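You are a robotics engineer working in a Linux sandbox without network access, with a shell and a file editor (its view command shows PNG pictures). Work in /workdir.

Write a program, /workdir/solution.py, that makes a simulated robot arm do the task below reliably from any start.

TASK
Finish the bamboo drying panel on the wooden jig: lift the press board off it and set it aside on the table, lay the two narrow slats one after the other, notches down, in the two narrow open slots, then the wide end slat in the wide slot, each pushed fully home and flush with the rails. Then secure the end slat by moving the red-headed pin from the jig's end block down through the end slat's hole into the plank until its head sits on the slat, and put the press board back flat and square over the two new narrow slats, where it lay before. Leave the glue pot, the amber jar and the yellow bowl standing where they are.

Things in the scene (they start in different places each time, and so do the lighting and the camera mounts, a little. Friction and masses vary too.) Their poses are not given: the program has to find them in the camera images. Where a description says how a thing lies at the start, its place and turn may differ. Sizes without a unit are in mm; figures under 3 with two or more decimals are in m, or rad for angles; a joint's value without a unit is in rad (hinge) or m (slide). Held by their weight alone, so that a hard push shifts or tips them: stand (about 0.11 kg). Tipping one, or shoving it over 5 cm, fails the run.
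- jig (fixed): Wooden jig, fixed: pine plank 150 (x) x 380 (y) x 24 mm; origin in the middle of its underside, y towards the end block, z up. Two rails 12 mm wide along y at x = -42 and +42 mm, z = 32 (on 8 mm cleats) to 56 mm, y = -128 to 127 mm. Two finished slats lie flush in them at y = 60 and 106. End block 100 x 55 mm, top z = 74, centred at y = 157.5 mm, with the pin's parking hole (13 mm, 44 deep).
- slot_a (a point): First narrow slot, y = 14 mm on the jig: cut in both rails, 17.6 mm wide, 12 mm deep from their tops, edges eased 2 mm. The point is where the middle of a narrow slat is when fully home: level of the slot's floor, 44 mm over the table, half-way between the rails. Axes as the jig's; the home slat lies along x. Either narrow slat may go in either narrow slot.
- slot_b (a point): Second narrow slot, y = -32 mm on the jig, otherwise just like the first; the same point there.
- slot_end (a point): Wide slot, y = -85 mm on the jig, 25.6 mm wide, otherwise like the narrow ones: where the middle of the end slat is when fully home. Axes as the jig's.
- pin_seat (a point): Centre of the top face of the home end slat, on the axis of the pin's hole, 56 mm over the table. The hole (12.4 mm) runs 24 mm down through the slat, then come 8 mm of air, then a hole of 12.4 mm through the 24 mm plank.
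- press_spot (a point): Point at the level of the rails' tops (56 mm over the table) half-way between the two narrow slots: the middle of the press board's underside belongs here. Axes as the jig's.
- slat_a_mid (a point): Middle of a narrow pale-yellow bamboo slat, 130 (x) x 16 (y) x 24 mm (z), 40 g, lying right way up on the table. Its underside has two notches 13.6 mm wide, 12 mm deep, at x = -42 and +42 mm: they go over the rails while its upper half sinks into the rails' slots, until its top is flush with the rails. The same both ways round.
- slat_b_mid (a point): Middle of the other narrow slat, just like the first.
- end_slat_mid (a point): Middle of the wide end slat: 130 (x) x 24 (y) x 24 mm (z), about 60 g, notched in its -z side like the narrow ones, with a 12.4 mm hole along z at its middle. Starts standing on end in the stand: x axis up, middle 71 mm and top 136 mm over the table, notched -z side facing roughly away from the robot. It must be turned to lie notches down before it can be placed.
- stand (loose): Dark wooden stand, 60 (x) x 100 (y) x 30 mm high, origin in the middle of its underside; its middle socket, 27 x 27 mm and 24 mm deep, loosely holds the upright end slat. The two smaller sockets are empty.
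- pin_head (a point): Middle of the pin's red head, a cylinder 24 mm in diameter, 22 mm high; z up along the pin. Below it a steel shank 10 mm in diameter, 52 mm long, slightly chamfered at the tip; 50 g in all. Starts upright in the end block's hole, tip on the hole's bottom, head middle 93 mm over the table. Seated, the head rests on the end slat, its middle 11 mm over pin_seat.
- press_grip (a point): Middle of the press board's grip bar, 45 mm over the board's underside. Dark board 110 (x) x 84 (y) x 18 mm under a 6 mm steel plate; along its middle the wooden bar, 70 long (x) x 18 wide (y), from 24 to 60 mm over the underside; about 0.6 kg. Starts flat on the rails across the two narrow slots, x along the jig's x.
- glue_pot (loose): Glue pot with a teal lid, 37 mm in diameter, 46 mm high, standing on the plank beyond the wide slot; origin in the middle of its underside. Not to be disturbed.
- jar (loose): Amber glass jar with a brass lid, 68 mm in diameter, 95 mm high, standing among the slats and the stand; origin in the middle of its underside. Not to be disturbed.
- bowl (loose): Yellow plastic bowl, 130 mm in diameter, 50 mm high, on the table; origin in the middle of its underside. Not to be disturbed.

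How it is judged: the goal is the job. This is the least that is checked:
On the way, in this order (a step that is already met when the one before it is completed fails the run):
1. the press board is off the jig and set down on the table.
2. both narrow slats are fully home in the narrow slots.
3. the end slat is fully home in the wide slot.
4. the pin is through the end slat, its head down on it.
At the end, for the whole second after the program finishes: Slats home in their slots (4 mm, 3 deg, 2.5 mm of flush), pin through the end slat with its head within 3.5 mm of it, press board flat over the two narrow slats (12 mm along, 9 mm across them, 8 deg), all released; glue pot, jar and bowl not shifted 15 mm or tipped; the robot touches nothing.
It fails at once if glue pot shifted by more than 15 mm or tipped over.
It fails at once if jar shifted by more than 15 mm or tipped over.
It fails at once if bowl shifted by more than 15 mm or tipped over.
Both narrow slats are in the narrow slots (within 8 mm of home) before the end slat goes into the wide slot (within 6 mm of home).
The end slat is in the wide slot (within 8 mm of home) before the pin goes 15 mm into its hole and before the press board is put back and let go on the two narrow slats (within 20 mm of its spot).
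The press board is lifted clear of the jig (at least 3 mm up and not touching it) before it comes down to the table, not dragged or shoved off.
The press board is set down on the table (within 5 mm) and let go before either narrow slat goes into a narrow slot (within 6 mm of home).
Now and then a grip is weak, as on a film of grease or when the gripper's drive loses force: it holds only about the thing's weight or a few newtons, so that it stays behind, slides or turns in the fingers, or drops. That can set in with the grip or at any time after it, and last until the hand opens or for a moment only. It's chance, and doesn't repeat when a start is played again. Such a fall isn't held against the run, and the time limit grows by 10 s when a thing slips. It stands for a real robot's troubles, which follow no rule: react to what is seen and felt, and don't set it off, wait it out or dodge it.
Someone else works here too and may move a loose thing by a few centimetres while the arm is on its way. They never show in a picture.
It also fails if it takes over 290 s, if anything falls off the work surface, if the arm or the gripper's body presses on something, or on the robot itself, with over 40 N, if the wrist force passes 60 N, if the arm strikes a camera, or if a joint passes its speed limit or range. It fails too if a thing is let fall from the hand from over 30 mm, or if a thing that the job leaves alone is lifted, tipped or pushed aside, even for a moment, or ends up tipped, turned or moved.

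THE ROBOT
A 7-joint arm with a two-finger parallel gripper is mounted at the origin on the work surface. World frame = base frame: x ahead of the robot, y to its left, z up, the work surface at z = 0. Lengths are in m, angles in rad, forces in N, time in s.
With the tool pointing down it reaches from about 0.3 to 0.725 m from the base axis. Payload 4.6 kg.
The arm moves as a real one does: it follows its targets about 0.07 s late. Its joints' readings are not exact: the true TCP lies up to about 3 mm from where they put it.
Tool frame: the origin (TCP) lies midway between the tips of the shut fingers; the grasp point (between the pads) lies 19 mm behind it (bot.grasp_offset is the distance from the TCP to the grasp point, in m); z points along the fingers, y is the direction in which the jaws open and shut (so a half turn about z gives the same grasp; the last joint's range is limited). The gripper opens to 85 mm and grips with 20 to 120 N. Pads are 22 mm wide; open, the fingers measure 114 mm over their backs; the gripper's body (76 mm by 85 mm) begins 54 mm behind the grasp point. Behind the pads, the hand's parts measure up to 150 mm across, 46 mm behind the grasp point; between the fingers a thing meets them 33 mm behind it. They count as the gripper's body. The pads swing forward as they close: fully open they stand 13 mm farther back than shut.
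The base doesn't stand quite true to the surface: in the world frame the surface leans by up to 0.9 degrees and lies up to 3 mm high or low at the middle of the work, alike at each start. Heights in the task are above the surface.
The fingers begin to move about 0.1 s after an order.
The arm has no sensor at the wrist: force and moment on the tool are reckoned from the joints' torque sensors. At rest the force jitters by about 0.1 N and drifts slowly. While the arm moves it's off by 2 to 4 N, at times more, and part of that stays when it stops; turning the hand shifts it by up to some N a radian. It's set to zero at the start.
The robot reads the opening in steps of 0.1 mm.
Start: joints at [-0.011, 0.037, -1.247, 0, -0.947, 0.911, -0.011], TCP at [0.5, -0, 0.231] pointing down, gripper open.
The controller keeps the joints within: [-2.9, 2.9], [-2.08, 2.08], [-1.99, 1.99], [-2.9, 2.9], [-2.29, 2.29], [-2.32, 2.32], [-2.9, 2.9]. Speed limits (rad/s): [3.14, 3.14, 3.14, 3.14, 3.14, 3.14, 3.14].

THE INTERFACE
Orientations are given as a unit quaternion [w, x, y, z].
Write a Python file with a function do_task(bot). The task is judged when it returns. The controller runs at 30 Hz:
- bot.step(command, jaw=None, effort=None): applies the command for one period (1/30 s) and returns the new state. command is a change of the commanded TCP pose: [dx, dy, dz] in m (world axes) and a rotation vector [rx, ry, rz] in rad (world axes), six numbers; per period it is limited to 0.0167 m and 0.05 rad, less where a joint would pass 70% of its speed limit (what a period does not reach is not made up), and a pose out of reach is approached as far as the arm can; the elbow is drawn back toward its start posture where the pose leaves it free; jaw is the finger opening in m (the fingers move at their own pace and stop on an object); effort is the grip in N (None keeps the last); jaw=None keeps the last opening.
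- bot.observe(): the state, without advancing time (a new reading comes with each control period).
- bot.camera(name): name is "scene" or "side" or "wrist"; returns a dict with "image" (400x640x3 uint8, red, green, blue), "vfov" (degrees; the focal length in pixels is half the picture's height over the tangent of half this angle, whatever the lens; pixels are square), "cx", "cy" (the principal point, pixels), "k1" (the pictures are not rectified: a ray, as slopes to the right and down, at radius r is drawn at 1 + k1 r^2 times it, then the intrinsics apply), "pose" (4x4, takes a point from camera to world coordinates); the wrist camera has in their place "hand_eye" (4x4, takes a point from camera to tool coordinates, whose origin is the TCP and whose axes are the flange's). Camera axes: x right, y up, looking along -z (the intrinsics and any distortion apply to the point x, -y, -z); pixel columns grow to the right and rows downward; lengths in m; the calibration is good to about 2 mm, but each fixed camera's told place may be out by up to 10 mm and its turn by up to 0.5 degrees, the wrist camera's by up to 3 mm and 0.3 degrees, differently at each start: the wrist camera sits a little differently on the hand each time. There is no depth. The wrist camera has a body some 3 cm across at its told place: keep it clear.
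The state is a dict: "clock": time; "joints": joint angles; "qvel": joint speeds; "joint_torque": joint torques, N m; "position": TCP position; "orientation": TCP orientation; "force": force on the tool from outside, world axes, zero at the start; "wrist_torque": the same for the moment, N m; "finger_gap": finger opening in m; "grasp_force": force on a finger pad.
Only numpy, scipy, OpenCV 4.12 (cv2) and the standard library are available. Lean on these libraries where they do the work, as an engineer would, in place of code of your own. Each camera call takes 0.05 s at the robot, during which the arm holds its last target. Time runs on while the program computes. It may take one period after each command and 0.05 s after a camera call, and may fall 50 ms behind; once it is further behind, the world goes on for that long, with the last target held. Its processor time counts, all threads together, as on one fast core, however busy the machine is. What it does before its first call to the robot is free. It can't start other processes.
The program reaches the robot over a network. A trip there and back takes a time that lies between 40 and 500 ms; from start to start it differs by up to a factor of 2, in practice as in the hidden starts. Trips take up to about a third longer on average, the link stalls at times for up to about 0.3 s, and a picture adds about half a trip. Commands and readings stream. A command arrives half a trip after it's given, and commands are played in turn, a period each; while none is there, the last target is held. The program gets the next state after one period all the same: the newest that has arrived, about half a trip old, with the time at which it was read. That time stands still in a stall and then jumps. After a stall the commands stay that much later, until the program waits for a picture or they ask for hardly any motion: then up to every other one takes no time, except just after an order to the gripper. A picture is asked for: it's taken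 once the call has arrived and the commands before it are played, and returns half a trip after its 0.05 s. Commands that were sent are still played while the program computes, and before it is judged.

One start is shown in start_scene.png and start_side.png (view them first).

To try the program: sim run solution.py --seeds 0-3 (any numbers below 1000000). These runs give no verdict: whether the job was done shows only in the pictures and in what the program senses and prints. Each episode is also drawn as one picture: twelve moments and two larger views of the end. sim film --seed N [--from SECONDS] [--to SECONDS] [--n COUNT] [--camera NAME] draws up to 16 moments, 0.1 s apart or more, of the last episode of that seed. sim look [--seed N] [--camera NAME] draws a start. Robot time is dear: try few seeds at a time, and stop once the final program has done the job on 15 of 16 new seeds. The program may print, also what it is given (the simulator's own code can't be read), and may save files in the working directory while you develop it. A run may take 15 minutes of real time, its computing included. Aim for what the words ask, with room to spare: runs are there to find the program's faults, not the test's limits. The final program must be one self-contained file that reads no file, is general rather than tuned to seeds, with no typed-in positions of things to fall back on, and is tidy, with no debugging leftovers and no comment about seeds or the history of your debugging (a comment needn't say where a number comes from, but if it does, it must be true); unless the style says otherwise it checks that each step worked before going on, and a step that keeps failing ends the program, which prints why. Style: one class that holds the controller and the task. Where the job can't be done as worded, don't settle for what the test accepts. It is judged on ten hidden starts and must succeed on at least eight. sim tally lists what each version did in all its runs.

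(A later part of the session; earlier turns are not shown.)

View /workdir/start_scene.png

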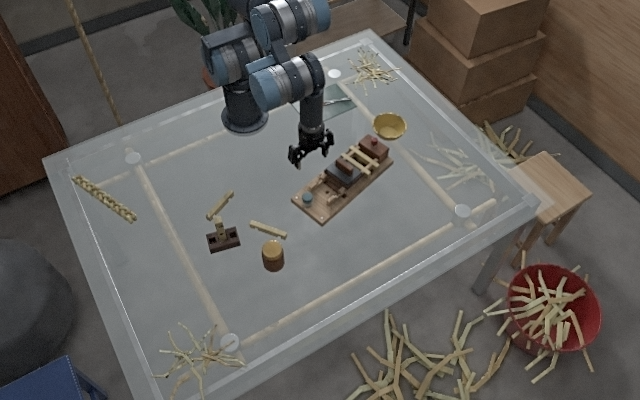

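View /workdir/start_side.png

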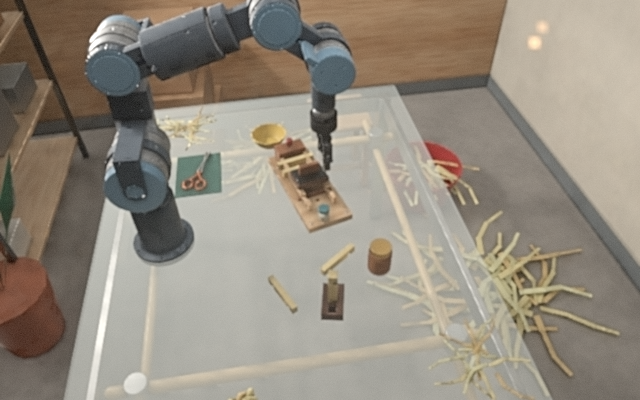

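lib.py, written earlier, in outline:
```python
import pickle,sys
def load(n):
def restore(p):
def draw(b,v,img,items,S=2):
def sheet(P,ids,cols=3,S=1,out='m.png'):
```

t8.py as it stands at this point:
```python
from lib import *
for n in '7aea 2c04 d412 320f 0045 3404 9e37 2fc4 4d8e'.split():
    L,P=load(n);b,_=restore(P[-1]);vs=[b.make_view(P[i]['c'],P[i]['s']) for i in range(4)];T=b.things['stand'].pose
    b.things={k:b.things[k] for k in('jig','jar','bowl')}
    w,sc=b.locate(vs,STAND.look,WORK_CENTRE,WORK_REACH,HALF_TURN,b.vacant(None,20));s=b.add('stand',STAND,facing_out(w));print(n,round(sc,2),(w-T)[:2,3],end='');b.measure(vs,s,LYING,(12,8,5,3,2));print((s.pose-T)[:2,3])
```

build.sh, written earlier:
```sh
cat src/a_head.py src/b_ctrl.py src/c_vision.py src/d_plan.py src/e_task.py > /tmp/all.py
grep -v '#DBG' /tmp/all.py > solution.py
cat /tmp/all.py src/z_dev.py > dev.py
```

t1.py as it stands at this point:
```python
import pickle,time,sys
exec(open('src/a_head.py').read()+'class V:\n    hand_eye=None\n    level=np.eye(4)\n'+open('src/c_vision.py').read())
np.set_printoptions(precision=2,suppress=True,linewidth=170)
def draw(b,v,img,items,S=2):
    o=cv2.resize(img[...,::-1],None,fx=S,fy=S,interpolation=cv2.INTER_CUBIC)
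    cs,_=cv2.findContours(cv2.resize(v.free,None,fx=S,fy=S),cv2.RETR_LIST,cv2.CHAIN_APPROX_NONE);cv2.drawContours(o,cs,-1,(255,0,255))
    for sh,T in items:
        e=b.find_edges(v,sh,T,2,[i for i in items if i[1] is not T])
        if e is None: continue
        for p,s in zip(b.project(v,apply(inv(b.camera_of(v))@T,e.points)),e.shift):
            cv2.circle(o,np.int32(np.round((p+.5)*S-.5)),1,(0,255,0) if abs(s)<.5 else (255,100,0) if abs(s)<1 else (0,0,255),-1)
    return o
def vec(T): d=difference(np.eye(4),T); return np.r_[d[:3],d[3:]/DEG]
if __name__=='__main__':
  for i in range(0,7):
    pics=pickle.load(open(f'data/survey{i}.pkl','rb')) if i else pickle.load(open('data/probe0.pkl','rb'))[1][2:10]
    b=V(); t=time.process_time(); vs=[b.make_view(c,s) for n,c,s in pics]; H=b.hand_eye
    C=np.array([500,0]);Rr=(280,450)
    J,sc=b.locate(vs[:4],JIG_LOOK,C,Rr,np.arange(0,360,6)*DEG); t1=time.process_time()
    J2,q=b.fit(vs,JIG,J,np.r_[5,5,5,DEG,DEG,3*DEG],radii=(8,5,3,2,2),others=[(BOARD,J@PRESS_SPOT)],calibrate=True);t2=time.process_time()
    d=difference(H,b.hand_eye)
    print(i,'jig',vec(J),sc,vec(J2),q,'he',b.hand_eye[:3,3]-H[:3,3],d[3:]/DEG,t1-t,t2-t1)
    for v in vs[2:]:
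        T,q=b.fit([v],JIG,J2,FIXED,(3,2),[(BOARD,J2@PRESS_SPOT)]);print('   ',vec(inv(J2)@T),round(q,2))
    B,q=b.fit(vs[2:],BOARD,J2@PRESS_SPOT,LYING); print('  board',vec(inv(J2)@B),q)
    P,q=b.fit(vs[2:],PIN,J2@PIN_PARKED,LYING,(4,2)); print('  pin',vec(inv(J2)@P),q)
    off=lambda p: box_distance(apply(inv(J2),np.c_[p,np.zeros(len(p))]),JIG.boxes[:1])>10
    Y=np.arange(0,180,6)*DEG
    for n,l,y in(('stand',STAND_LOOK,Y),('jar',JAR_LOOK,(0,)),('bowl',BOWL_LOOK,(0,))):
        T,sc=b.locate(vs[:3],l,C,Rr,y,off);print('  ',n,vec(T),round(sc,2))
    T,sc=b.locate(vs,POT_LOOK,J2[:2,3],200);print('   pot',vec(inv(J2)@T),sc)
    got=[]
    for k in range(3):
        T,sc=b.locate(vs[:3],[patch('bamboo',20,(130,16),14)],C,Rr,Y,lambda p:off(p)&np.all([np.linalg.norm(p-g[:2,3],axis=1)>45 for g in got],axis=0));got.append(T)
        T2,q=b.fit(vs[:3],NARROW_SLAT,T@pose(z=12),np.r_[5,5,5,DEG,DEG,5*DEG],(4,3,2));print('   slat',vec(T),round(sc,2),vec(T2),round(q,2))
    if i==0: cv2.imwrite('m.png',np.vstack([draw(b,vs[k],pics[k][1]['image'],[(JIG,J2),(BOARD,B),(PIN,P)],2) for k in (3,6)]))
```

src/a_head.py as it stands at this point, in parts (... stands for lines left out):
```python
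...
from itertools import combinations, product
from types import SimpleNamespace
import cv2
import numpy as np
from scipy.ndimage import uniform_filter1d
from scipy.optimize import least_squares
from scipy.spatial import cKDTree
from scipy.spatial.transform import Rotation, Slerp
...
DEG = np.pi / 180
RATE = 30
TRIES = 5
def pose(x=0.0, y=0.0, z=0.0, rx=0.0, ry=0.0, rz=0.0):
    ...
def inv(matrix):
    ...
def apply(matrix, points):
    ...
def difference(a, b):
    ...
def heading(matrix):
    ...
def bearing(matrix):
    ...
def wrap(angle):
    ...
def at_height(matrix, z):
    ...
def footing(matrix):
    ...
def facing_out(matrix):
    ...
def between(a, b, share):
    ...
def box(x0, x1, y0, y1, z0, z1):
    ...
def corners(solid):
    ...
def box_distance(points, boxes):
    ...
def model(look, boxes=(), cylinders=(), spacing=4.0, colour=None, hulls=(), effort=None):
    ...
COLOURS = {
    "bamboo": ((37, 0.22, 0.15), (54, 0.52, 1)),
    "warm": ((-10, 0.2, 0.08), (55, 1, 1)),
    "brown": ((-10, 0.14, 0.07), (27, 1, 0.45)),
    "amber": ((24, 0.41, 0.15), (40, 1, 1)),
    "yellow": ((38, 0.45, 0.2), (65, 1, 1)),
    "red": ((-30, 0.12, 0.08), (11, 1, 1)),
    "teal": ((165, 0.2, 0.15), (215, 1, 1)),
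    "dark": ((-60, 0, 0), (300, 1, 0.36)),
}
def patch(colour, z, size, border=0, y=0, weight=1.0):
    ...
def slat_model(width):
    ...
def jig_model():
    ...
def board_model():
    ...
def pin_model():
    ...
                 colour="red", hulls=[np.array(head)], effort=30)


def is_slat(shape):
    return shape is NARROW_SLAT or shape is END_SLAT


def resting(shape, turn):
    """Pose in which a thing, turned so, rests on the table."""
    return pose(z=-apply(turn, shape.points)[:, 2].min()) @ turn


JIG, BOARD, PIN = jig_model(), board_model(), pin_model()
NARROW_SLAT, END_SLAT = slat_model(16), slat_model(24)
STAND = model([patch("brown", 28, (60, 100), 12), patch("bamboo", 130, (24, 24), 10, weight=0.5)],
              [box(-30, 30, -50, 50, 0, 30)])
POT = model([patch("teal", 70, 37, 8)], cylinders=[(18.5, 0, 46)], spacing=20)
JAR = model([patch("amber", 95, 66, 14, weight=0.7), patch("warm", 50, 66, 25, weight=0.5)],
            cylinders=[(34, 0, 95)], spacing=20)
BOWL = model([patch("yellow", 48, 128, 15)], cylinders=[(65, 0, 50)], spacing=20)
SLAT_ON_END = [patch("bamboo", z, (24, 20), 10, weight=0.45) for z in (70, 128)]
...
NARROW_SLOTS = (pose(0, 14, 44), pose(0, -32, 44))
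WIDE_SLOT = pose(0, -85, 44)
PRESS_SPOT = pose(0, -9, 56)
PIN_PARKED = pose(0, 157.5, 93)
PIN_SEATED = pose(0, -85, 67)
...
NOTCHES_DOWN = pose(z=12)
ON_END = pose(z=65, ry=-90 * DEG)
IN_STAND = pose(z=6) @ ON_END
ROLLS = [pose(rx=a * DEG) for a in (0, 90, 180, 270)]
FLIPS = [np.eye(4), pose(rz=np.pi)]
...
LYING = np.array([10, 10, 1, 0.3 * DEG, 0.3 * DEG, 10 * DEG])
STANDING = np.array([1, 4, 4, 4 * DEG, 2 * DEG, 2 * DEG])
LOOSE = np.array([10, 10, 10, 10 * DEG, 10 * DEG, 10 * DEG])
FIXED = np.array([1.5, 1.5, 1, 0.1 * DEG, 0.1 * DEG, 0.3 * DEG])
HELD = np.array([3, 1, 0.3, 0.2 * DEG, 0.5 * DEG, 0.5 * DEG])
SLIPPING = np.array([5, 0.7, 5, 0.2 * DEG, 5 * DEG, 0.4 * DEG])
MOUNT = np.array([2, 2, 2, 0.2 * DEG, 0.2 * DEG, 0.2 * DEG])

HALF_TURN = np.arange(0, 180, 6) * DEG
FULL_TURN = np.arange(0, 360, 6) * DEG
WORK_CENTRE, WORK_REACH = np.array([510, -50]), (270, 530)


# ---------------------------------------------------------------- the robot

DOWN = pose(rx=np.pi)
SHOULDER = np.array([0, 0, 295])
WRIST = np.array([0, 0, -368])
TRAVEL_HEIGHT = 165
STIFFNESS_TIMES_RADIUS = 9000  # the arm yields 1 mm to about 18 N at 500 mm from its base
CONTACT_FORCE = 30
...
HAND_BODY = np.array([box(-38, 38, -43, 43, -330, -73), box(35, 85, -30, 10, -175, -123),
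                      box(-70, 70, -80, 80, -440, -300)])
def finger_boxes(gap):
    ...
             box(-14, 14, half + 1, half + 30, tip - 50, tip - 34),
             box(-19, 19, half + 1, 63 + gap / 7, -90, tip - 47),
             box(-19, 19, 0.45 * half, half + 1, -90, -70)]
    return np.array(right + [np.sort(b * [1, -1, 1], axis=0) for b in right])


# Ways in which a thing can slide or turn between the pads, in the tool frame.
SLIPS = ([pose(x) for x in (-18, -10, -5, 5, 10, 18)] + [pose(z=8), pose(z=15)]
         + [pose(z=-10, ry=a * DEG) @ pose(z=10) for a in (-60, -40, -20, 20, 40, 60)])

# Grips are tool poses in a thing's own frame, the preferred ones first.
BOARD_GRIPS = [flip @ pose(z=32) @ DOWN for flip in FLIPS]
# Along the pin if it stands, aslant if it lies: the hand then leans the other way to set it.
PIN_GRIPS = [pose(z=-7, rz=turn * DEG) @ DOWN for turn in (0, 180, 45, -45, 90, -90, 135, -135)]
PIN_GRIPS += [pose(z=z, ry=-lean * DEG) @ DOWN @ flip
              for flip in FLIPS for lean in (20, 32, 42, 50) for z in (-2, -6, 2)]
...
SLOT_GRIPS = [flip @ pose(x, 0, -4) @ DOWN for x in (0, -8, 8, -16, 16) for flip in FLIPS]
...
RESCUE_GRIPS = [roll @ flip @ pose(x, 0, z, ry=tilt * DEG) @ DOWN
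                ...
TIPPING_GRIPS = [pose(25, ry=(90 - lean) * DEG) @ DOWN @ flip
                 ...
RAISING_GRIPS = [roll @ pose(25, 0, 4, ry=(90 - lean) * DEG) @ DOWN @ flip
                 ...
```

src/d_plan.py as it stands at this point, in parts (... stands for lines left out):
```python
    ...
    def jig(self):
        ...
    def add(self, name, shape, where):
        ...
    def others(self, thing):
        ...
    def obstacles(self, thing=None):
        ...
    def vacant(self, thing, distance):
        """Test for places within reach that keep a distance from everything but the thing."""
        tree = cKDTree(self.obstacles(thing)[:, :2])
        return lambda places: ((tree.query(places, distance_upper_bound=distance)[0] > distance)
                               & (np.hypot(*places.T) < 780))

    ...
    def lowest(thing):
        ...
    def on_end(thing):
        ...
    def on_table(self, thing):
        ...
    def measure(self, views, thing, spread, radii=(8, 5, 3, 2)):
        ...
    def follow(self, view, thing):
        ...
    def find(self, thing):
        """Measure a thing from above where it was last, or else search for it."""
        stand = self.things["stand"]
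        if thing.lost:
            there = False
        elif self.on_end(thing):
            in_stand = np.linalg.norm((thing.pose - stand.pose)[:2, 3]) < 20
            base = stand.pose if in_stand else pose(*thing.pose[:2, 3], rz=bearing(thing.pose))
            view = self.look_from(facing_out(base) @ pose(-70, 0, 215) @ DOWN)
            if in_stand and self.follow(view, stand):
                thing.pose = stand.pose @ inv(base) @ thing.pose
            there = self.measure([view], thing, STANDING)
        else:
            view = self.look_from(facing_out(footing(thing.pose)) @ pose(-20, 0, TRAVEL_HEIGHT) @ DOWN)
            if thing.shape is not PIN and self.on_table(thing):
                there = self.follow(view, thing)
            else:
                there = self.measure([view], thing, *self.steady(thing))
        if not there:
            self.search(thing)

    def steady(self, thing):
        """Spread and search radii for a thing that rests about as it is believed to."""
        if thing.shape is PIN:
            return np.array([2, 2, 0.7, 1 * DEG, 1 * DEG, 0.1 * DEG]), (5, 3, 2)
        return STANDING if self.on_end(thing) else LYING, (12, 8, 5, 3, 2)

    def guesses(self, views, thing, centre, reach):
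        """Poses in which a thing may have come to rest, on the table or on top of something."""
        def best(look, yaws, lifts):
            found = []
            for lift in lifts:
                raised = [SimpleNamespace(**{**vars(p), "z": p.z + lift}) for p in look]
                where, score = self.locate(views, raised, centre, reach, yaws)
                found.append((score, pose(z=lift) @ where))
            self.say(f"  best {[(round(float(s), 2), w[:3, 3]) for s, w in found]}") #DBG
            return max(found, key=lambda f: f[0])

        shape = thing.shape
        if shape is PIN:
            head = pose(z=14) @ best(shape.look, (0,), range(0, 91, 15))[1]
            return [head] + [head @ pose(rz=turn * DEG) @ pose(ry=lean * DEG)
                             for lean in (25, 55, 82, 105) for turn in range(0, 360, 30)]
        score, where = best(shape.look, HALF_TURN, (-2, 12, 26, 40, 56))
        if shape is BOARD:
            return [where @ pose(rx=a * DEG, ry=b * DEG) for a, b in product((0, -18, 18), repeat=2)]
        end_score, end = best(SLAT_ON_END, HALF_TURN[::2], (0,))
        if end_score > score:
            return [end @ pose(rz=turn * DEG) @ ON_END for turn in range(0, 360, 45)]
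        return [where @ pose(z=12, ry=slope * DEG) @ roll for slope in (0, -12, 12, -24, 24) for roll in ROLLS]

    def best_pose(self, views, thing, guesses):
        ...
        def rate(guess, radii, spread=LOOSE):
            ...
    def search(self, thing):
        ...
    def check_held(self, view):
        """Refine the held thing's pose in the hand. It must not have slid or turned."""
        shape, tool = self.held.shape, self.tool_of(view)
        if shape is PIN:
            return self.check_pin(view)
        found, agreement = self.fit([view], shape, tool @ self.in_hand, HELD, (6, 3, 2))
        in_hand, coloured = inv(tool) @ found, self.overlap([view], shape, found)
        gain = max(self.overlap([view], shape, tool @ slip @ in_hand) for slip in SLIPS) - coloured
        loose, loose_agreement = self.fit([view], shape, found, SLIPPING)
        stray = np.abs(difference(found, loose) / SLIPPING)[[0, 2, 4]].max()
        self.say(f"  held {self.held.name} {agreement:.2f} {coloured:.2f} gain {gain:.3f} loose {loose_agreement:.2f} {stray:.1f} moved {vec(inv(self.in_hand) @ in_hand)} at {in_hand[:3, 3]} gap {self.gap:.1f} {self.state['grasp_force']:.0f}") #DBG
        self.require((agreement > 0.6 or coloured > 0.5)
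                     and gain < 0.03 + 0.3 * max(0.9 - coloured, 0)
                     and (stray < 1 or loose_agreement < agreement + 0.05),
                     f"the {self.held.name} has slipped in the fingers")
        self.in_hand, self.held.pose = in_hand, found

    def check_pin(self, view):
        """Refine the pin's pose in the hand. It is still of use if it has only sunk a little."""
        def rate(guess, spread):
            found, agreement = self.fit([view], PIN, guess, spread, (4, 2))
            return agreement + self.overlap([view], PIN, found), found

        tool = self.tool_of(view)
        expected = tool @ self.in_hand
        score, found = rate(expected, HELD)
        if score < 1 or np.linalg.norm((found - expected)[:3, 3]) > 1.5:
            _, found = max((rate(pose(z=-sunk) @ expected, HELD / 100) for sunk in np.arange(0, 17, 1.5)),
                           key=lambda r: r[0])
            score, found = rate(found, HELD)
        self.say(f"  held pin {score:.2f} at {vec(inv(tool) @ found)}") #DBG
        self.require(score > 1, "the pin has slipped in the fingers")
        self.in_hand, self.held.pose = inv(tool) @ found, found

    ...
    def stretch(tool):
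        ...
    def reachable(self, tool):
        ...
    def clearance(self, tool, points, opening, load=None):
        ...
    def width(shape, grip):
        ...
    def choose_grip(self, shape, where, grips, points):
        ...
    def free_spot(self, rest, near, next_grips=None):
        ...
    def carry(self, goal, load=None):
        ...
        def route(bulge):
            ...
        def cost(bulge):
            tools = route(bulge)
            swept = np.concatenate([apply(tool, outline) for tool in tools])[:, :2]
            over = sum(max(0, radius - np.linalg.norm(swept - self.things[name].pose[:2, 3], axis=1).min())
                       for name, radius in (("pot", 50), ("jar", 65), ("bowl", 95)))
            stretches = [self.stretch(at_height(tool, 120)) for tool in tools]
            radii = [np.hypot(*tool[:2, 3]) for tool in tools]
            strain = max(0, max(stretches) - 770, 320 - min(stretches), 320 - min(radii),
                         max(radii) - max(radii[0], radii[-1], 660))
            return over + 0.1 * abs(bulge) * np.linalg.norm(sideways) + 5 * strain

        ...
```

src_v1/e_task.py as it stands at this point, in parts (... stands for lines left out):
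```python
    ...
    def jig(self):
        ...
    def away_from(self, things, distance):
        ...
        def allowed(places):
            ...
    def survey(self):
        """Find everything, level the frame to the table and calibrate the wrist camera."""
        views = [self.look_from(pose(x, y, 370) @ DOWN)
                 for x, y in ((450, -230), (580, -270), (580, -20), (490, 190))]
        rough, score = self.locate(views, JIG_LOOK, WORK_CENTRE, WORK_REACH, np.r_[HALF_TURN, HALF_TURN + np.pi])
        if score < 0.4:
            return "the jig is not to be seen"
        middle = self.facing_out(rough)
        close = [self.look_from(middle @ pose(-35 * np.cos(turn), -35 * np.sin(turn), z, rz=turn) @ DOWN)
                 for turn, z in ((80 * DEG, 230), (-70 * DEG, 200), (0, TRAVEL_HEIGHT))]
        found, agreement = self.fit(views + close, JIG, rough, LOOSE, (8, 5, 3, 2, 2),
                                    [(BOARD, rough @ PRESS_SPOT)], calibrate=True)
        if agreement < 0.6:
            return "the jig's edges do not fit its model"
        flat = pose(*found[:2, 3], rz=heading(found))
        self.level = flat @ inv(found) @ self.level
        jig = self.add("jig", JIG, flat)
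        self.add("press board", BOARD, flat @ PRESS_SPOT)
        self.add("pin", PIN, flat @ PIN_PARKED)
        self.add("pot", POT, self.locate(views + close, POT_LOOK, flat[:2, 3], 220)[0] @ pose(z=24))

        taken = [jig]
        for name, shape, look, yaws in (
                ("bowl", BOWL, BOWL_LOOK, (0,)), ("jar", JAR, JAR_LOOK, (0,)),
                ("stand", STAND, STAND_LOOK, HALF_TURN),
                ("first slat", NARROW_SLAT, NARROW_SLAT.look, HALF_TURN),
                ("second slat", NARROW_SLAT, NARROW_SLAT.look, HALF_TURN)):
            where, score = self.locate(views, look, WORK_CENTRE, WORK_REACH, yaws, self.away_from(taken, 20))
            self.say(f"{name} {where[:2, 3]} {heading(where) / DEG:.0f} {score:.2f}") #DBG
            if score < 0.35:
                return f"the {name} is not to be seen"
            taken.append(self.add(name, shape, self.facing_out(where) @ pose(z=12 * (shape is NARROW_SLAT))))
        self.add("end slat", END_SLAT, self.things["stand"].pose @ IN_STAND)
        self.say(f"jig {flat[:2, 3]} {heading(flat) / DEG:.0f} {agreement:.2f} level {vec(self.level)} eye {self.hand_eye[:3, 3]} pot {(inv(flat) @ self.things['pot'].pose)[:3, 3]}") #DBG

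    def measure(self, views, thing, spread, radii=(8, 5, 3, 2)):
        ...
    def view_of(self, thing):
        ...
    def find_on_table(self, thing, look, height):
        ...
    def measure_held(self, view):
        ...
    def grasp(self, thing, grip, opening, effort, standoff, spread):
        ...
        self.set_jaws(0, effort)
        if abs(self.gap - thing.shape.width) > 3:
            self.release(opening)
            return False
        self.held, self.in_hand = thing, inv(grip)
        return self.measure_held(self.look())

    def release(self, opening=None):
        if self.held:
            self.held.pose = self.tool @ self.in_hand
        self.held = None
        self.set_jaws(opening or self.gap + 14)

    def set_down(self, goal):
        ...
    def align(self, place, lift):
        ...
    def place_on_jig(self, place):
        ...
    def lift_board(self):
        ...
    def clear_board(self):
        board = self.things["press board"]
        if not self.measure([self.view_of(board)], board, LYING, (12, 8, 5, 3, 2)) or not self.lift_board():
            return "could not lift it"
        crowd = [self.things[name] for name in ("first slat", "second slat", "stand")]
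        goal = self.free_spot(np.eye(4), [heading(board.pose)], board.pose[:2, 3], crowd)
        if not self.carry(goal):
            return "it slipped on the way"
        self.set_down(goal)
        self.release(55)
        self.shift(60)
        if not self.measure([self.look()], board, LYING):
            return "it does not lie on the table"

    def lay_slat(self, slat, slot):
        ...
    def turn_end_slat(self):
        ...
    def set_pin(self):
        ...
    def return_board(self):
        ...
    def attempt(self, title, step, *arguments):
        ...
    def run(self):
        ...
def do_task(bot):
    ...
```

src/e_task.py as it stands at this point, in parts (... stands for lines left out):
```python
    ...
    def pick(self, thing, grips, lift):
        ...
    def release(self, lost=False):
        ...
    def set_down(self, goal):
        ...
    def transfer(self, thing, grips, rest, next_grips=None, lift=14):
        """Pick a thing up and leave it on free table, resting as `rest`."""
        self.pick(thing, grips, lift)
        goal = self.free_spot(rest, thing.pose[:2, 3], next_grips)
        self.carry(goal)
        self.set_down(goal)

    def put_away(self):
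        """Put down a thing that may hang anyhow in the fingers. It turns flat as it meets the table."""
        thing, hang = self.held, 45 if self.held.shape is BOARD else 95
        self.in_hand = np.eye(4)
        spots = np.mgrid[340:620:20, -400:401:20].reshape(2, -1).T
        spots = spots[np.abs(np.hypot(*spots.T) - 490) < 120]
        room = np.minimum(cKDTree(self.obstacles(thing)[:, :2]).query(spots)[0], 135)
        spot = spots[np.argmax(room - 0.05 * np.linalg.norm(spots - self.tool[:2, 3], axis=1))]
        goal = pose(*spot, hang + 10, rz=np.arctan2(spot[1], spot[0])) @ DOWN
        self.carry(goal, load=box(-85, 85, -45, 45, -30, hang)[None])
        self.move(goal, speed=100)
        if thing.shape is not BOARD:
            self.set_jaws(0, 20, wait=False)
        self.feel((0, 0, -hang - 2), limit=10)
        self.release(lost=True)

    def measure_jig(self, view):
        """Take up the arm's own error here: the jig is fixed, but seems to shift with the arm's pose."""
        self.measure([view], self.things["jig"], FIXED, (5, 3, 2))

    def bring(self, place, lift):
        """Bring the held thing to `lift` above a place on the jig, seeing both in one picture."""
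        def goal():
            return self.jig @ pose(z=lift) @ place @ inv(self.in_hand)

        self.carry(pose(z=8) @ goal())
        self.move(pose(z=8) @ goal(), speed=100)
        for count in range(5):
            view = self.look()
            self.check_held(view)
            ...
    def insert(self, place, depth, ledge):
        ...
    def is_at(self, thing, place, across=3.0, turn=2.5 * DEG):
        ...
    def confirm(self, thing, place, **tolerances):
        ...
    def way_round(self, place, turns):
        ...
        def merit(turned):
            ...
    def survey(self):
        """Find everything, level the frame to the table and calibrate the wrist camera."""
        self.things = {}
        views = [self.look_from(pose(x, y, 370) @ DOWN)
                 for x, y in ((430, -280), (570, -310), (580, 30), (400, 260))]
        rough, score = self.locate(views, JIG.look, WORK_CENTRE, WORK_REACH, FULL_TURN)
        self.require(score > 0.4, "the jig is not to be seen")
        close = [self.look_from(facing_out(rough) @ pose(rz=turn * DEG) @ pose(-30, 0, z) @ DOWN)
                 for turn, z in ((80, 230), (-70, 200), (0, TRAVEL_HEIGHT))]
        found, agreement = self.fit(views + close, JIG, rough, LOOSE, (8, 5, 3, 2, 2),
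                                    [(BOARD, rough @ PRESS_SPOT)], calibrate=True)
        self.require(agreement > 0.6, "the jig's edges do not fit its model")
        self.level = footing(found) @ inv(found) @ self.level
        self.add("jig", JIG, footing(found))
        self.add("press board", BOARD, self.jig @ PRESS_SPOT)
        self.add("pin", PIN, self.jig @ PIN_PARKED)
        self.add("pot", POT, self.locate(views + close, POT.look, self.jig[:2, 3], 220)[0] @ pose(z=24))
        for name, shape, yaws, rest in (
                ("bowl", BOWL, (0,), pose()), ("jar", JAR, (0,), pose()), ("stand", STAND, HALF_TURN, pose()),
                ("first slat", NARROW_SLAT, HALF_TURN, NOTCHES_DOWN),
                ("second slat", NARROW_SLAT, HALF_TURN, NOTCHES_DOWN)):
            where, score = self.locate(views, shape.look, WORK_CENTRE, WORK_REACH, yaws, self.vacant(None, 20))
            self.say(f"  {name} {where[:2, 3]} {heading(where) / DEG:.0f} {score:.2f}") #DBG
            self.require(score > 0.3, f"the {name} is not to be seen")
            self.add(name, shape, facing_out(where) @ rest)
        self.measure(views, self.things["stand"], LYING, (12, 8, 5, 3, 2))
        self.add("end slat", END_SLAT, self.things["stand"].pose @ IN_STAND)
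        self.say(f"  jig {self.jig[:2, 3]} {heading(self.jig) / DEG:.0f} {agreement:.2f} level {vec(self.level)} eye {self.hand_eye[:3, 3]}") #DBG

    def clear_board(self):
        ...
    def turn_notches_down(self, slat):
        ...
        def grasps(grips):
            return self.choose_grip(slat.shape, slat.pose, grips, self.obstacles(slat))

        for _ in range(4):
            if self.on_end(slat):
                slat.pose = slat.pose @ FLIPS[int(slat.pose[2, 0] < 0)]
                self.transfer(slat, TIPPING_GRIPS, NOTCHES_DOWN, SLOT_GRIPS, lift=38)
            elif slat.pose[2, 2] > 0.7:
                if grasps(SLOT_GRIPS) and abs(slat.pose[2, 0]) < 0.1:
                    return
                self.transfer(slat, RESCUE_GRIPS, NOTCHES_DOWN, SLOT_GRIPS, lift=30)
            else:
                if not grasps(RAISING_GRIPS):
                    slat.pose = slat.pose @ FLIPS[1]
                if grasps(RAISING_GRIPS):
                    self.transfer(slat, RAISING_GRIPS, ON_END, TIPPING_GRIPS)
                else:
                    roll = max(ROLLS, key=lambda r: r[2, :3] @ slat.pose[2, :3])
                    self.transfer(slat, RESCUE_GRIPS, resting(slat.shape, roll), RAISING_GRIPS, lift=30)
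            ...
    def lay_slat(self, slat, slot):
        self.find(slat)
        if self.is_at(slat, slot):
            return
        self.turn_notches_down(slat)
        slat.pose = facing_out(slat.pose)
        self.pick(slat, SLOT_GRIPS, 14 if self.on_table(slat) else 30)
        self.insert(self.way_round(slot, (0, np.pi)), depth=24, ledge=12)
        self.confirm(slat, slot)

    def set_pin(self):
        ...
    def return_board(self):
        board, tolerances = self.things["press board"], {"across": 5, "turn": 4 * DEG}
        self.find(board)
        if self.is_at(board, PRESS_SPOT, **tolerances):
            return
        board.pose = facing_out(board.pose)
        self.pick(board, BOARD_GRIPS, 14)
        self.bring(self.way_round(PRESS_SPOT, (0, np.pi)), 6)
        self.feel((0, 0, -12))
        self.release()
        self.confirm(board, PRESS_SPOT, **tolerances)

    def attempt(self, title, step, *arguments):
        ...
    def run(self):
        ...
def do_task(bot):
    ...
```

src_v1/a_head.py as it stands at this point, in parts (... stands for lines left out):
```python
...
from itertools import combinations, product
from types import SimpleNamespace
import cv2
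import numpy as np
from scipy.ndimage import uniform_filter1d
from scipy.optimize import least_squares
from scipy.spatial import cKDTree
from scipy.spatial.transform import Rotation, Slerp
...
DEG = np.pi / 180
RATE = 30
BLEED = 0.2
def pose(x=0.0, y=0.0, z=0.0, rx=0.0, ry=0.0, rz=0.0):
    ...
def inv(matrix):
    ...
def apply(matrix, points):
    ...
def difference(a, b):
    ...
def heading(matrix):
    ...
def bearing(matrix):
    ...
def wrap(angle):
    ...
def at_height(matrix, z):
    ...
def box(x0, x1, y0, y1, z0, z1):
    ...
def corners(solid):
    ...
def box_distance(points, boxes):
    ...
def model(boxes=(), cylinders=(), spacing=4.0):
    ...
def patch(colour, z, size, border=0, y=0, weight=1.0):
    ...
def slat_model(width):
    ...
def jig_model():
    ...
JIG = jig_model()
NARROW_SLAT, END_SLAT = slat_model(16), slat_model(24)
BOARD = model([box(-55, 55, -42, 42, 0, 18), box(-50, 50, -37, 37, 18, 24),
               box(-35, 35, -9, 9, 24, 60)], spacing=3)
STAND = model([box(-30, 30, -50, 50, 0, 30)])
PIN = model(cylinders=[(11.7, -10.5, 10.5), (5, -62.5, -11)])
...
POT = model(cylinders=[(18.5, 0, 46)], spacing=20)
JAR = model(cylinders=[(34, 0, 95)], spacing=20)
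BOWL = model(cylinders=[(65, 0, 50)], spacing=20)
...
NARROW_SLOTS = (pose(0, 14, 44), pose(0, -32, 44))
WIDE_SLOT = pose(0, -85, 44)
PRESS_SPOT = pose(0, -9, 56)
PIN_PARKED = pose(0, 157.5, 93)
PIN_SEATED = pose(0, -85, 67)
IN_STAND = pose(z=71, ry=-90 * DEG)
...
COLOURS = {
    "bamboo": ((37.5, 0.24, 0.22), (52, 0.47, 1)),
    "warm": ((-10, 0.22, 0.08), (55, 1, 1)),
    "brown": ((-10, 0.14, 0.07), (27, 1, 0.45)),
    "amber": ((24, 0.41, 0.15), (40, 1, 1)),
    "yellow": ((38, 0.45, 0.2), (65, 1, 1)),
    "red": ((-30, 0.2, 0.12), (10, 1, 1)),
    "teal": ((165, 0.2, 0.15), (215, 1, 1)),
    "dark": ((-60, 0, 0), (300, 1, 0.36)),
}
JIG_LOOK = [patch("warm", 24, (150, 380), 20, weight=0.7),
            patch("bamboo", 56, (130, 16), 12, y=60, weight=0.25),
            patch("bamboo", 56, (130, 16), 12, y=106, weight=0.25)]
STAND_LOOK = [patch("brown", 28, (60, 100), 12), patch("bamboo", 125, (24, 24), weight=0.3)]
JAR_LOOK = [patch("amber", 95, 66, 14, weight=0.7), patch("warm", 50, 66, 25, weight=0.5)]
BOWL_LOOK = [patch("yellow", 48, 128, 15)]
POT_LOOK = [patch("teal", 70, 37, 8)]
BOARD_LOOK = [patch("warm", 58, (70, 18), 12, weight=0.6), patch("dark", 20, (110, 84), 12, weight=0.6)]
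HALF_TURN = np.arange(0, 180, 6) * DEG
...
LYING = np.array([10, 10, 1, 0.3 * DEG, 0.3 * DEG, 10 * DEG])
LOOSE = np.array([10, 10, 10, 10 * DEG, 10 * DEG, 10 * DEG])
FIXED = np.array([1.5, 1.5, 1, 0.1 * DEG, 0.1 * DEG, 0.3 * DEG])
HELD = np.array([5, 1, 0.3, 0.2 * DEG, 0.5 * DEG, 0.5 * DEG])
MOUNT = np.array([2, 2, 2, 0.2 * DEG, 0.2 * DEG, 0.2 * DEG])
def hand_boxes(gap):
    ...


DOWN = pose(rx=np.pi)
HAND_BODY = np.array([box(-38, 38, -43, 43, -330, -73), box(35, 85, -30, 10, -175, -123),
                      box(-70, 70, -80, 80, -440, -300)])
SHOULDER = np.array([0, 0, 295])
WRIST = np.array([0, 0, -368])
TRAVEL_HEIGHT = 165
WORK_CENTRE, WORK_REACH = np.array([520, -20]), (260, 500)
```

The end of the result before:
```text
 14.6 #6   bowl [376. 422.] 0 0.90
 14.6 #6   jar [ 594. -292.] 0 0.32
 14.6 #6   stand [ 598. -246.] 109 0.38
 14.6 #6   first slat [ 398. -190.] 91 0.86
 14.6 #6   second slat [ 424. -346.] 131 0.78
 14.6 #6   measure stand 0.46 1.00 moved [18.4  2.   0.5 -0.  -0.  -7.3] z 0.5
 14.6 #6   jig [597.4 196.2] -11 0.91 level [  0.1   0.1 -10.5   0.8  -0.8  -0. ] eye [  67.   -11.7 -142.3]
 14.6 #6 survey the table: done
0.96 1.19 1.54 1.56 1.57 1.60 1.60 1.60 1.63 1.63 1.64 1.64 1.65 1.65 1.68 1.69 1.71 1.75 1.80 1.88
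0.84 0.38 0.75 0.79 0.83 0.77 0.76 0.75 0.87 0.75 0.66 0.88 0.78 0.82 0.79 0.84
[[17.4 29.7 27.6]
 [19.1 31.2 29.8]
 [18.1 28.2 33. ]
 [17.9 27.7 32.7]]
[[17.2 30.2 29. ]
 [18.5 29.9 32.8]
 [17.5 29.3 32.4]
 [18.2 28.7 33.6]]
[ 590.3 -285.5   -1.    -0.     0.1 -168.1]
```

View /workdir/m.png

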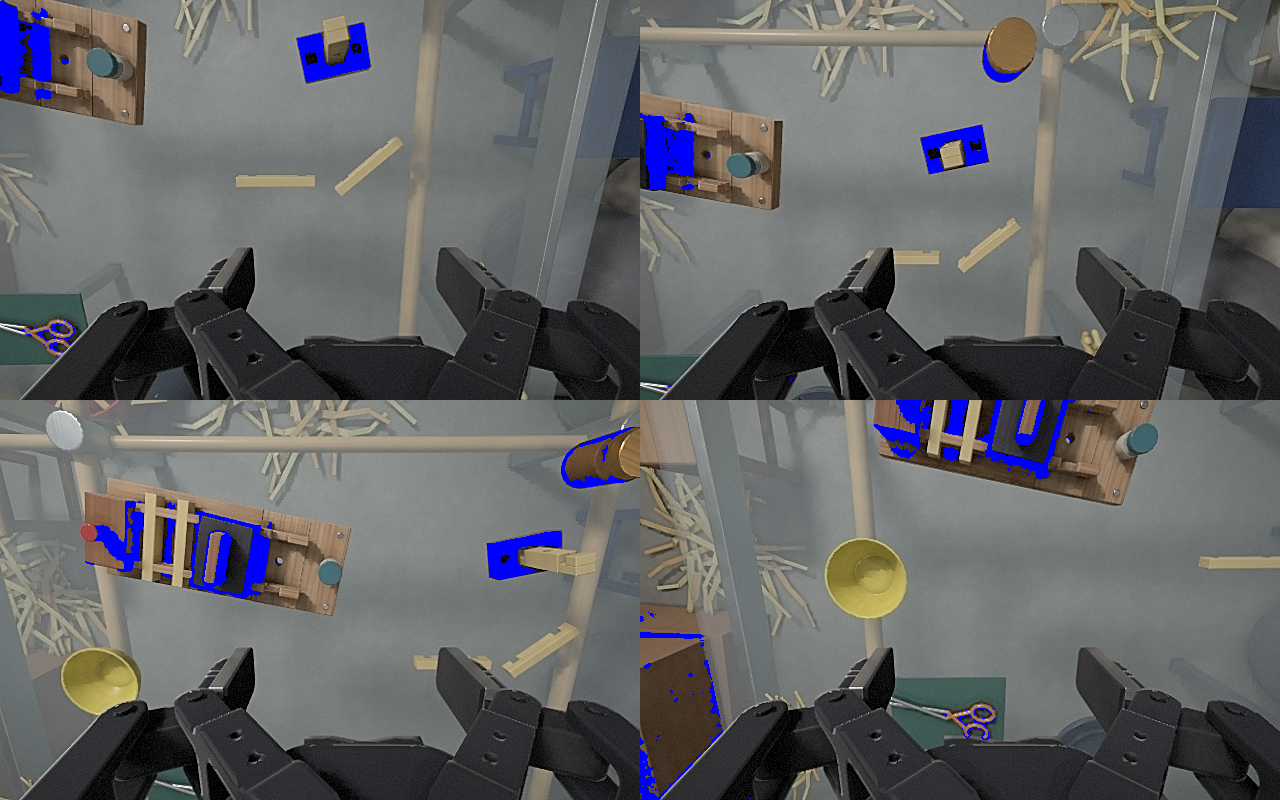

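```bash
cd /workdir; python3 - <<'E'
s=open('src/a_head.py').read()
s=s.replace("np.array([510, -50]), (270, 530)","np.array([530, -50]), (290, 530)")
s=s.replace('''    "dark":''','''    "grey": ((-60, 0, 0.2), (300, 0.18, 1)),
    "dark":''')
s=s.replace('''SLIPS = ([pose(x) for x in (-18, -10, -5, 5, 10, 18)] + [pose(z=8), pose(z=15)]
         + [pose(z=-10, ry=a * DEG) @ pose(z=10) for a in (-60, -40, -20, 20, 40, 60)])
''','''SLIDES = [pose(x) for x in (-18, -10, -5, 5, 10, 18)] + [pose(z=8), pose(z=15)]
SWINGS = [pose(z=-10, ry=a * DEG) @ pose(z=10) for a in (-60, -40, -20, 20, 40, 60)]
''')
s=s.replace('''def resting(''','''def nearest_roll(where):
    """The quarter turns about its length that a slat has been given from notches down."""
    return max(ROLLS, key=lambda roll: roll[2, :3] @ where[2, :3])


def resting(''')
open('src/a_head.py','w').write(s)

s=open('src/d_plan.py').read()
s=s.replace("for slip in SLIPS)","for slip in SLIDES + SWINGS)")
s=s.replace("< 780))","< 890))").replace("places within reach that","places in the work area that")
s=s.replace('''                thing.pose = stand.pose @ inv(base) @ thing.pose
''','''                thing.pose = facing_out(stand.pose) @ IN_STAND
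''')
s=s.replace("np.linalg.norm((thing.pose - stand.pose)[:2, 3]) < 20","np.linalg.norm((thing.pose - stand.pose)[:2, 3]) < 30")
s=s.replace('''            return [head] + [head @ pose(rz=turn * DEG) @ pose(ry=lean * DEG)
                             for lean in (25, 55, 82, 105) for turn in range(0, 360, 30)]
''','''            leaning = [head @ pose(rz=turn * DEG) @ pose(ry=lean * DEG)
                       for lean in range(15, 126, 10) for turn in range(0, 360, 8)]
            likely = np.argsort(-sum(self.shank_contrast(view, np.array(leaning)) for view in views))
            in_hole = any(np.linalg.norm((self.jig @ hole - head)[:2, 3]) < 8 for hole in (PIN_PARKED, PIN_SEATED))
            return [head] * in_hole + [leaning[i] for i in likely[:6]]
''')
s=s.replace('''    def guesses(''','''    def shank_contrast(self, view, poses):
        """For each pose of the pin, how clearly a grey stripe shows where its shank would be."""
        camera = self.camera_of(view)
        points = poses[:, None, :3, 3] - np.arange(16, 62, 4)[:, None] * poses[:, None, :3, 2]
        aside = np.cross(poses[:, :3, 2], camera[:3, 3] - poses[:, :3, 3])[:, None]
        aside = 8 * aside / np.linalg.norm(aside, axis=2, keepdims=True)
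        left, middle, right = (self.project(view, apply(inv(camera), points + a)) for a in (-aside, 0, aside))
        contrast = np.minimum(*(np.linalg.norm((self.sample(view.tones, side) - self.sample(view.tones, middle))
                                               * [1, 2.5, 2.5], axis=2) for side in (left, right)))
        grey = self.sample(self.mask(view, "grey") * view.free, middle)
        return (np.minimum(contrast, 25) * (0.3 + grey)).mean(axis=1)

    def guesses(''')
s=s.replace('self.require(score > 1, "the pin','self.require(score > 1.2, "the pin').replace("if score < 1 or np","if score < 1.2 or np")
s=s.replace('''            over = sum(max(0, radius - np.linalg.norm(swept - self.things[name].pose[:2, 3], axis=1).min())
                       for name, radius in (("pot", 50), ("jar", 65), ("bowl", 95)))''','''            over = sum(max(0, radius - np.linalg.norm(swept - self.things[name].pose[:2, 3], axis=1).min())
                       for name, radius in (("pot", 50), ("jar", 65), ("bowl", 95)) if name in self.things)''')
open('src/d_plan.py','w').write(s)

s=open('src/e_task.py').read()
i=s.index("    def pick(");j=s.index("    def release(")
s=s[:i]+'''    def grasp(self, thing, grips, slack=3.5):
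        """Close the fingers on a thing that has just been found."""
        choice = self.choose_grip(thing.shape, thing.pose, grips, self.obstacles(thing))
        self.require(choice, f"there is no room to grasp the {thing.name}")
        grip, opening = choice
        self.set_jaws(opening, thing.shape.effort, wait=False)
        distance = 12 - apply(inv(grip), np.concatenate(thing.shape.hulls))[:, 2].min()
        standoff = pose(z=-distance)
        above = thing.pose @ grip @ standoff
        over = at_height(above, max(self.tool[2, 3], above[2, 3]))
        self.say(f"  grip {vec(grip)} open {opening:.0f} standoff {standoff[2, 3]:.0f} room {self.clearance(thing.pose @ grip, self.obstacles(thing), opening):.0f}") #DBG
        self.move(between(self.tool, over, 0.5), over, above, speed=200)
        before = thing.pose
        self.require(self.measure([self.look()], thing, *self.steady(thing))
                     and np.linalg.norm((thing.pose - before)[:3, 3]) < 7,
                     f"the {thing.name} is no longer where it was")

        goal = thing.pose @ grip
        self.move(goal @ standoff, speed=60)
        # The fingertips could land on the thing, or at the end on what it rests on.
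        marks = [13] if thing.shape is BOARD or self.on_end(thing) else [13, distance]
        short = self.feel((goal - self.tool)[:3, 3], marks)
        self.require(short < 5, f"the fingers met something beside the {thing.name}")
        if short > 0.5:
            self.move(self.tool @ pose(z=-3), speed=60)
        self.set_jaws(0, thing.shape.effort)
        self.require(abs(self.gap - self.width(thing.shape, grip)) < slack, f"the fingers missed the {thing.name}")
        self.held, self.in_hand, self.held_gap = thing, inv(self.tool) @ thing.pose, self.gap

    def pick(self, thing, grips, lift):
        """Grasp a thing and lift it. If the grip does not hold, leave it where it was."""
        self.grasp(thing, grips)
        home = thing.pose
        try:
            self.rise(lift, speed=60)
            self.check_held(self.look())
            self.require(self.state["grasp_force"] > 0.6 * thing.shape.effort, f"the grip on the {thing.name} is weak")
        except RuntimeError:
            if self.held:
                self.feel((0, 0, -lift))
                self.release()
            thing.pose, thing.lost = home, lift > LOW_LIFT
            raise

'''+s[j:]
s=s.replace("lift=14):","lift=LOW_LIFT):").replace("14 if self.on_table(slat) else 30","LOW_LIFT if self.on_table(slat) else 30").replace("BOARD_GRIPS, 14)","BOARD_GRIPS, LOW_LIFT)")
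i=s.index("    def put_away(");j=s.index("    def measure_jig(")
s=s[:i]+'''    def put_away(self):
        """Put down a thing that may hang anyhow in the fingers. It turns flat as it meets the table."""
        thing, grasped = self.held, self.in_hand
        hang = 55 if thing.shape is BOARD else 100
        spots = np.mgrid[340:620:20, -400:401:20].reshape(2, -1).T
        spots = spots[np.abs(np.hypot(*spots.T) - 510) < 110]
        room = np.minimum(cKDTree(self.obstacles(thing)[:, :2]).query(spots)[0], 135)
        spot = spots[np.argmax(room - 0.05 * np.linalg.norm(spots - self.tool[:2, 3], axis=1))]
        goal = pose(*spot, hang + 5, rz=np.arctan2(spot[1], spot[0])) @ DOWN
        self.in_hand = np.eye(4)
        self.carry(goal, load=box(-85, 85, -45, 45, -30, hang)[None])
        self.move(goal, speed=100)

        view = self.look()
        hanging = [self.tool @ slide @ swing @ grasped for slide, swing in product([pose()] + SLIDES, [pose()] + SWINGS)]
        shown, where = max(((self.overlap([view], thing.shape, w), w) for w in hanging), key=lambda r: r[0])
        self.say(f"  hanging {shown:.2f} {vec(inv(self.tool @ grasped) @ where)}") #DBG
        if shown > 0.75 and thing.shape is not PIN:
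            self.rise(min(0, 25 - apply(where, thing.shape.points)[:, 2].min()), speed=-0 + 60)
        if thing.shape is not BOARD:
            self.set_jaws(0, 20, wait=False)
        self.feel((0, 0, 4 - self.tool[2, 3]), limit=10)
        self.release(lost=True)

'''.replace("speed=-0 + 60","speed=60")+s[j:]
s=s.replace('''            elif slat.pose[2, 2] > 0.7:''','''            elif abs((slat.pose @ inv(nearest_roll(slat.pose)))[2, 1]) > 0.35:
                # Caught on an edge: closing level jaws on it turns it one way or the other.
                self.grasp(slat, [pose(rx=np.arctan2(-slat.pose[2, 1], slat.pose[2, 2])) @ g for g in RESCUE_GRIPS], slack=15)
                self.rise(30, speed=60)
                self.put_away()
            elif slat.pose[2, 2] > 0.7:''')
s=s.replace('''                    roll = max(ROLLS, key=lambda r: r[2, :3] @ slat.pose[2, :3])
                    self.transfer(slat, RESCUE_GRIPS, resting(slat.shape, roll), RAISING_GRIPS, lift=30)''','''                    rest = resting(slat.shape, nearest_roll(slat.pose))
                    self.transfer(slat, RESCUE_GRIPS, rest, RAISING_GRIPS, lift=30)''')
s=s.replace('''                ("bowl", BOWL, (0,), pose()), ("jar", JAR, (0,), pose()), ("stand", STAND, HALF_TURN, pose()),
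''','''                ("bowl", BOWL, (0,), pose()),
                ("stand", STAND, HALF_TURN, pose()),
''').replace('''NARROW_SLAT, HALF_TURN, NOTCHES_DOWN)):''','''NARROW_SLAT, HALF_TURN, NOTCHES_DOWN),
                ("jar", JAR, (0,), pose())):''')
s=s.replace('''            self.require(score > 0.3, f"the {name} is not to be seen")
            self.add(name, shape, facing_out(where) @ rest)
''','''            if score > 0.35:
                self.add(name, shape, facing_out(where) @ rest)
            else:
                self.require(shape is JAR or shape is BOWL, f"the {name} is not to be seen")
                self.say(f"the {name} is not in the work area")
''')
s=s.replace("(570, -310), (580, 30)","(590, -310), (590, 30)")
open('src/e_task.py','w').write(s)
s=open('src/a_head.py').read()
s=s.replace("TRAVEL_HEIGHT = 165\n","TRAVEL_HEIGHT = 165\nLOW_LIFT = 14  # too low for a thing to roll over if it drops\n")
open('src/a_head.py','w').write(s)
E
sh build.sh; cat > t8.py <<'E'
from lib import *
import time
for n,name,ids in (('fcd0','pin',(45,46,47)),('4e9a','pin',(60,61,62)),('7aea','pin',(58,59,60)),('fcd0','pin',(51,52,53)),('4e9a','pin',(65,66,67)),('923c','second slat',(22,23,24))):
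    P=load(n)[1];b,_=restore(P[ids[0]]);vs=[b.make_view(P[i]['c'],P[i]['s']) for i in ids]*3
    b.look_from=lambda g:vs.pop(0);b.say=lambda t:0 if 'best' in t else print(t)
    t=b.things[name];t0=time.time();b.search(t);print(n,vec(inv(b.jig)@t.pose)[:3],t.pose[:3,2]*10,time.time()-t0)
    if name=='pin':
        t.pose=t.pose@pose(rz=np.arctan2(-t.pose[2,1],-t.pose[2,0]));G=PIN_GRIPS
    else:
        G=[pose(rx=np.arctan2(-t.pose[2,1],t.pose[2,2]))@g for g in RESCUE_GRIPS];print((t.pose@G[0])[2,:3]*10)
    c=b.choose_grip(t.shape,t.pose,G,b.obstacles(t));print('   grip',c and (vec(c[0]),c[1],b.clearance(t.pose@c[0],b.obstacles(t),c[1])))
for n in '22b1 923c fcd0 4e9a 7aea 2c04 d412 320f 0045'.split():
    P=load(n)[1];b,_=restore(P[0]);vs=[b.make_view(P[i]['c'],P[i]['s']) for i in range(7)];b.look_from=lambda g:vs.pop(0);o=[];b.say=o.append;b.survey();print(n,[x.strip() for x in o[:5]])
E
python3 t8.py
```

```text
searching for the pin
  search 1.48 at [669.1  -0.3  62.6] finals [(1.49, array([-1. , -0. ,  0.1]))]
fcd0 [  1.6 -62.7  62.1] [ 1.5 -9.9  0.6] 0.49474334716796875
   grip (array([  0. ,   0. ,  -6. , 163.1,  -0. ,  76.1]), np.float64(49.635386072292995), np.float64(4.459531233132786))
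searching for the pin
  search 1.59 at [602.9   9.8  62. ] finals [(1.58, array([-1. ,  0. ,  0.1]))]
4e9a [ -0.6 -59.4  61.3] [-6.2 -7.8  0.6] 0.5073473453521729
   grip (array([  0.,   0.,  -2.,  -0., 130.,  -0.]), np.float64(49.635386072293), np.float64(3.2980403348560476))
searching for the pin
  search 1.60 at [565.6  85.3  62.5] finals [(1.6, array([-1. , -0.1,  0. ]))]
7aea [  0.3 -11.3  62.1] [ 1.7 -9.8  0.4] 0.5151736736297607
   grip (array([  0. ,   0. ,  -2. , 163.1,  -0. ,  76.1]), np.float64(37.635386072292995), np.float64(4.443726671650661))
searching for the pin
  search 1.72 at [ 441.  -179.3   12.9] finals [(1.72, array([-1. ,  0. ,  0.2]))]
fcd0 [-253.  -201.3   11.6] [-9.7 -1.9  1.7] 0.5125687122344971
   grip (array([  0.,   0.,  -2.,  -0., 138.,  -0.]), np.float64(49.635386072293), np.float64(50.0))
searching for the pin
  search 1.51 at [591.9  12.2  47.8] finals [(1.51, array([-1. ,  0.1, -0.2]))]
4e9a [-11.7 -59.4  47. ] [-9.7 -1.5 -1.6] 0.4994645118713379
   grip None
searching for the second slat
  search 1.82 at [471.3  -0.5  60.9] finals [(1.82, array([-0. ,  0.8,  0.7])), (1.62, array([-0. ,  0.9, -0.5])), (1.5, array([ 0. , -0.8, -0.7])), (1.47, array([-0. , -0.9,  0.5]))]
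923c [ 28. -30.  61.] [2.1 7.2 6.6] 1.3648886680603027
[ -0.   0. -10.]
   grip (array([  0. ,   3. ,   2.6,   0. , 163.9, -74.4]), np.float64(54.59672005917372), np.float64(12.794779684424359))
22b1 ['bowl [376. 422.] 0 0.90', 'stand [ 590. -286.] 12 0.86', 'first slat [ 398. -190.] 91 0.86', 'second slat [ 424. -346.] 131 0.78', 'jar [ 722. -358.] 0 0.88']
923c ['bowl [358. 332.] 0 0.89', 'stand [ 576. -200.] 161 0.88', 'first slat [ 396. -408.] 78 0.80', 'second slat [ 314. -282.] 87 0.77', 'jar [ 600. -418.] 0 0.83']
fcd0 ['bowl [354. 420.] 0 0.88', 'stand [ 600. -368.] 5 0.84', 'first slat [ 480. -236.] 92 0.84', 'second slat [ 448. -428.] 143 0.65', 'jar [ 606. -210.] 0 0.85']
4e9a ['bowl [344. 382.] 0 0.90', 'stand [ 598. -248.] 153 0.87', 'first slat [ 476. -174.] 102 0.86', 'second slat [ 530. -386.] 37 0.75', 'jar [ 374. -316.] 0 0.85']
7aea ['bowl [386. 372.] 0 0.87', 'stand [ 514. -498.] 143 0.66', 'first slat [ 582. -236.] 81 0.87', 'second slat [ 432. -192.] 29 0.79', 'jar [ 398. -312.] 0 0.84']
2c04 ['bowl [334. 346.] 0 0.85', 'stand [ 610. -342.] 25 0.80', 'first slat [ 440. -110.] 67 0.86', 'second slat [ 540. -190.] 61 0.82', 'jar [ 390. -364.] 0 0.80']
d412 ['bowl [304. 412.] 0 0.77', 'stand [ 574. -336.] -1 0.87', 'first slat [ 420. -186.] 66 0.86', 'second slat [ 502. -462.] 89 0.83', 'jar [ 416. -310.] 0 0.82']
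320f ['bowl [392. 372.] 0 0.82', 'stand [ 476. -300.] 163 0.89', 'first slat [ 612. -312.] 156 0.82', 'second slat [ 322. -382.] 95 0.76', 'jar [ 418. -160.] 0 0.81']
0045 ['bowl [332. 332.] 0 0.82', 'stand [ 482. -282.] 159 0.90', 'first slat [ 432. -136.] 78 0.86', 'second slat [ 560. -446.] 120 0.80', 'jar [ 376. -264.] 0 0.85']
```

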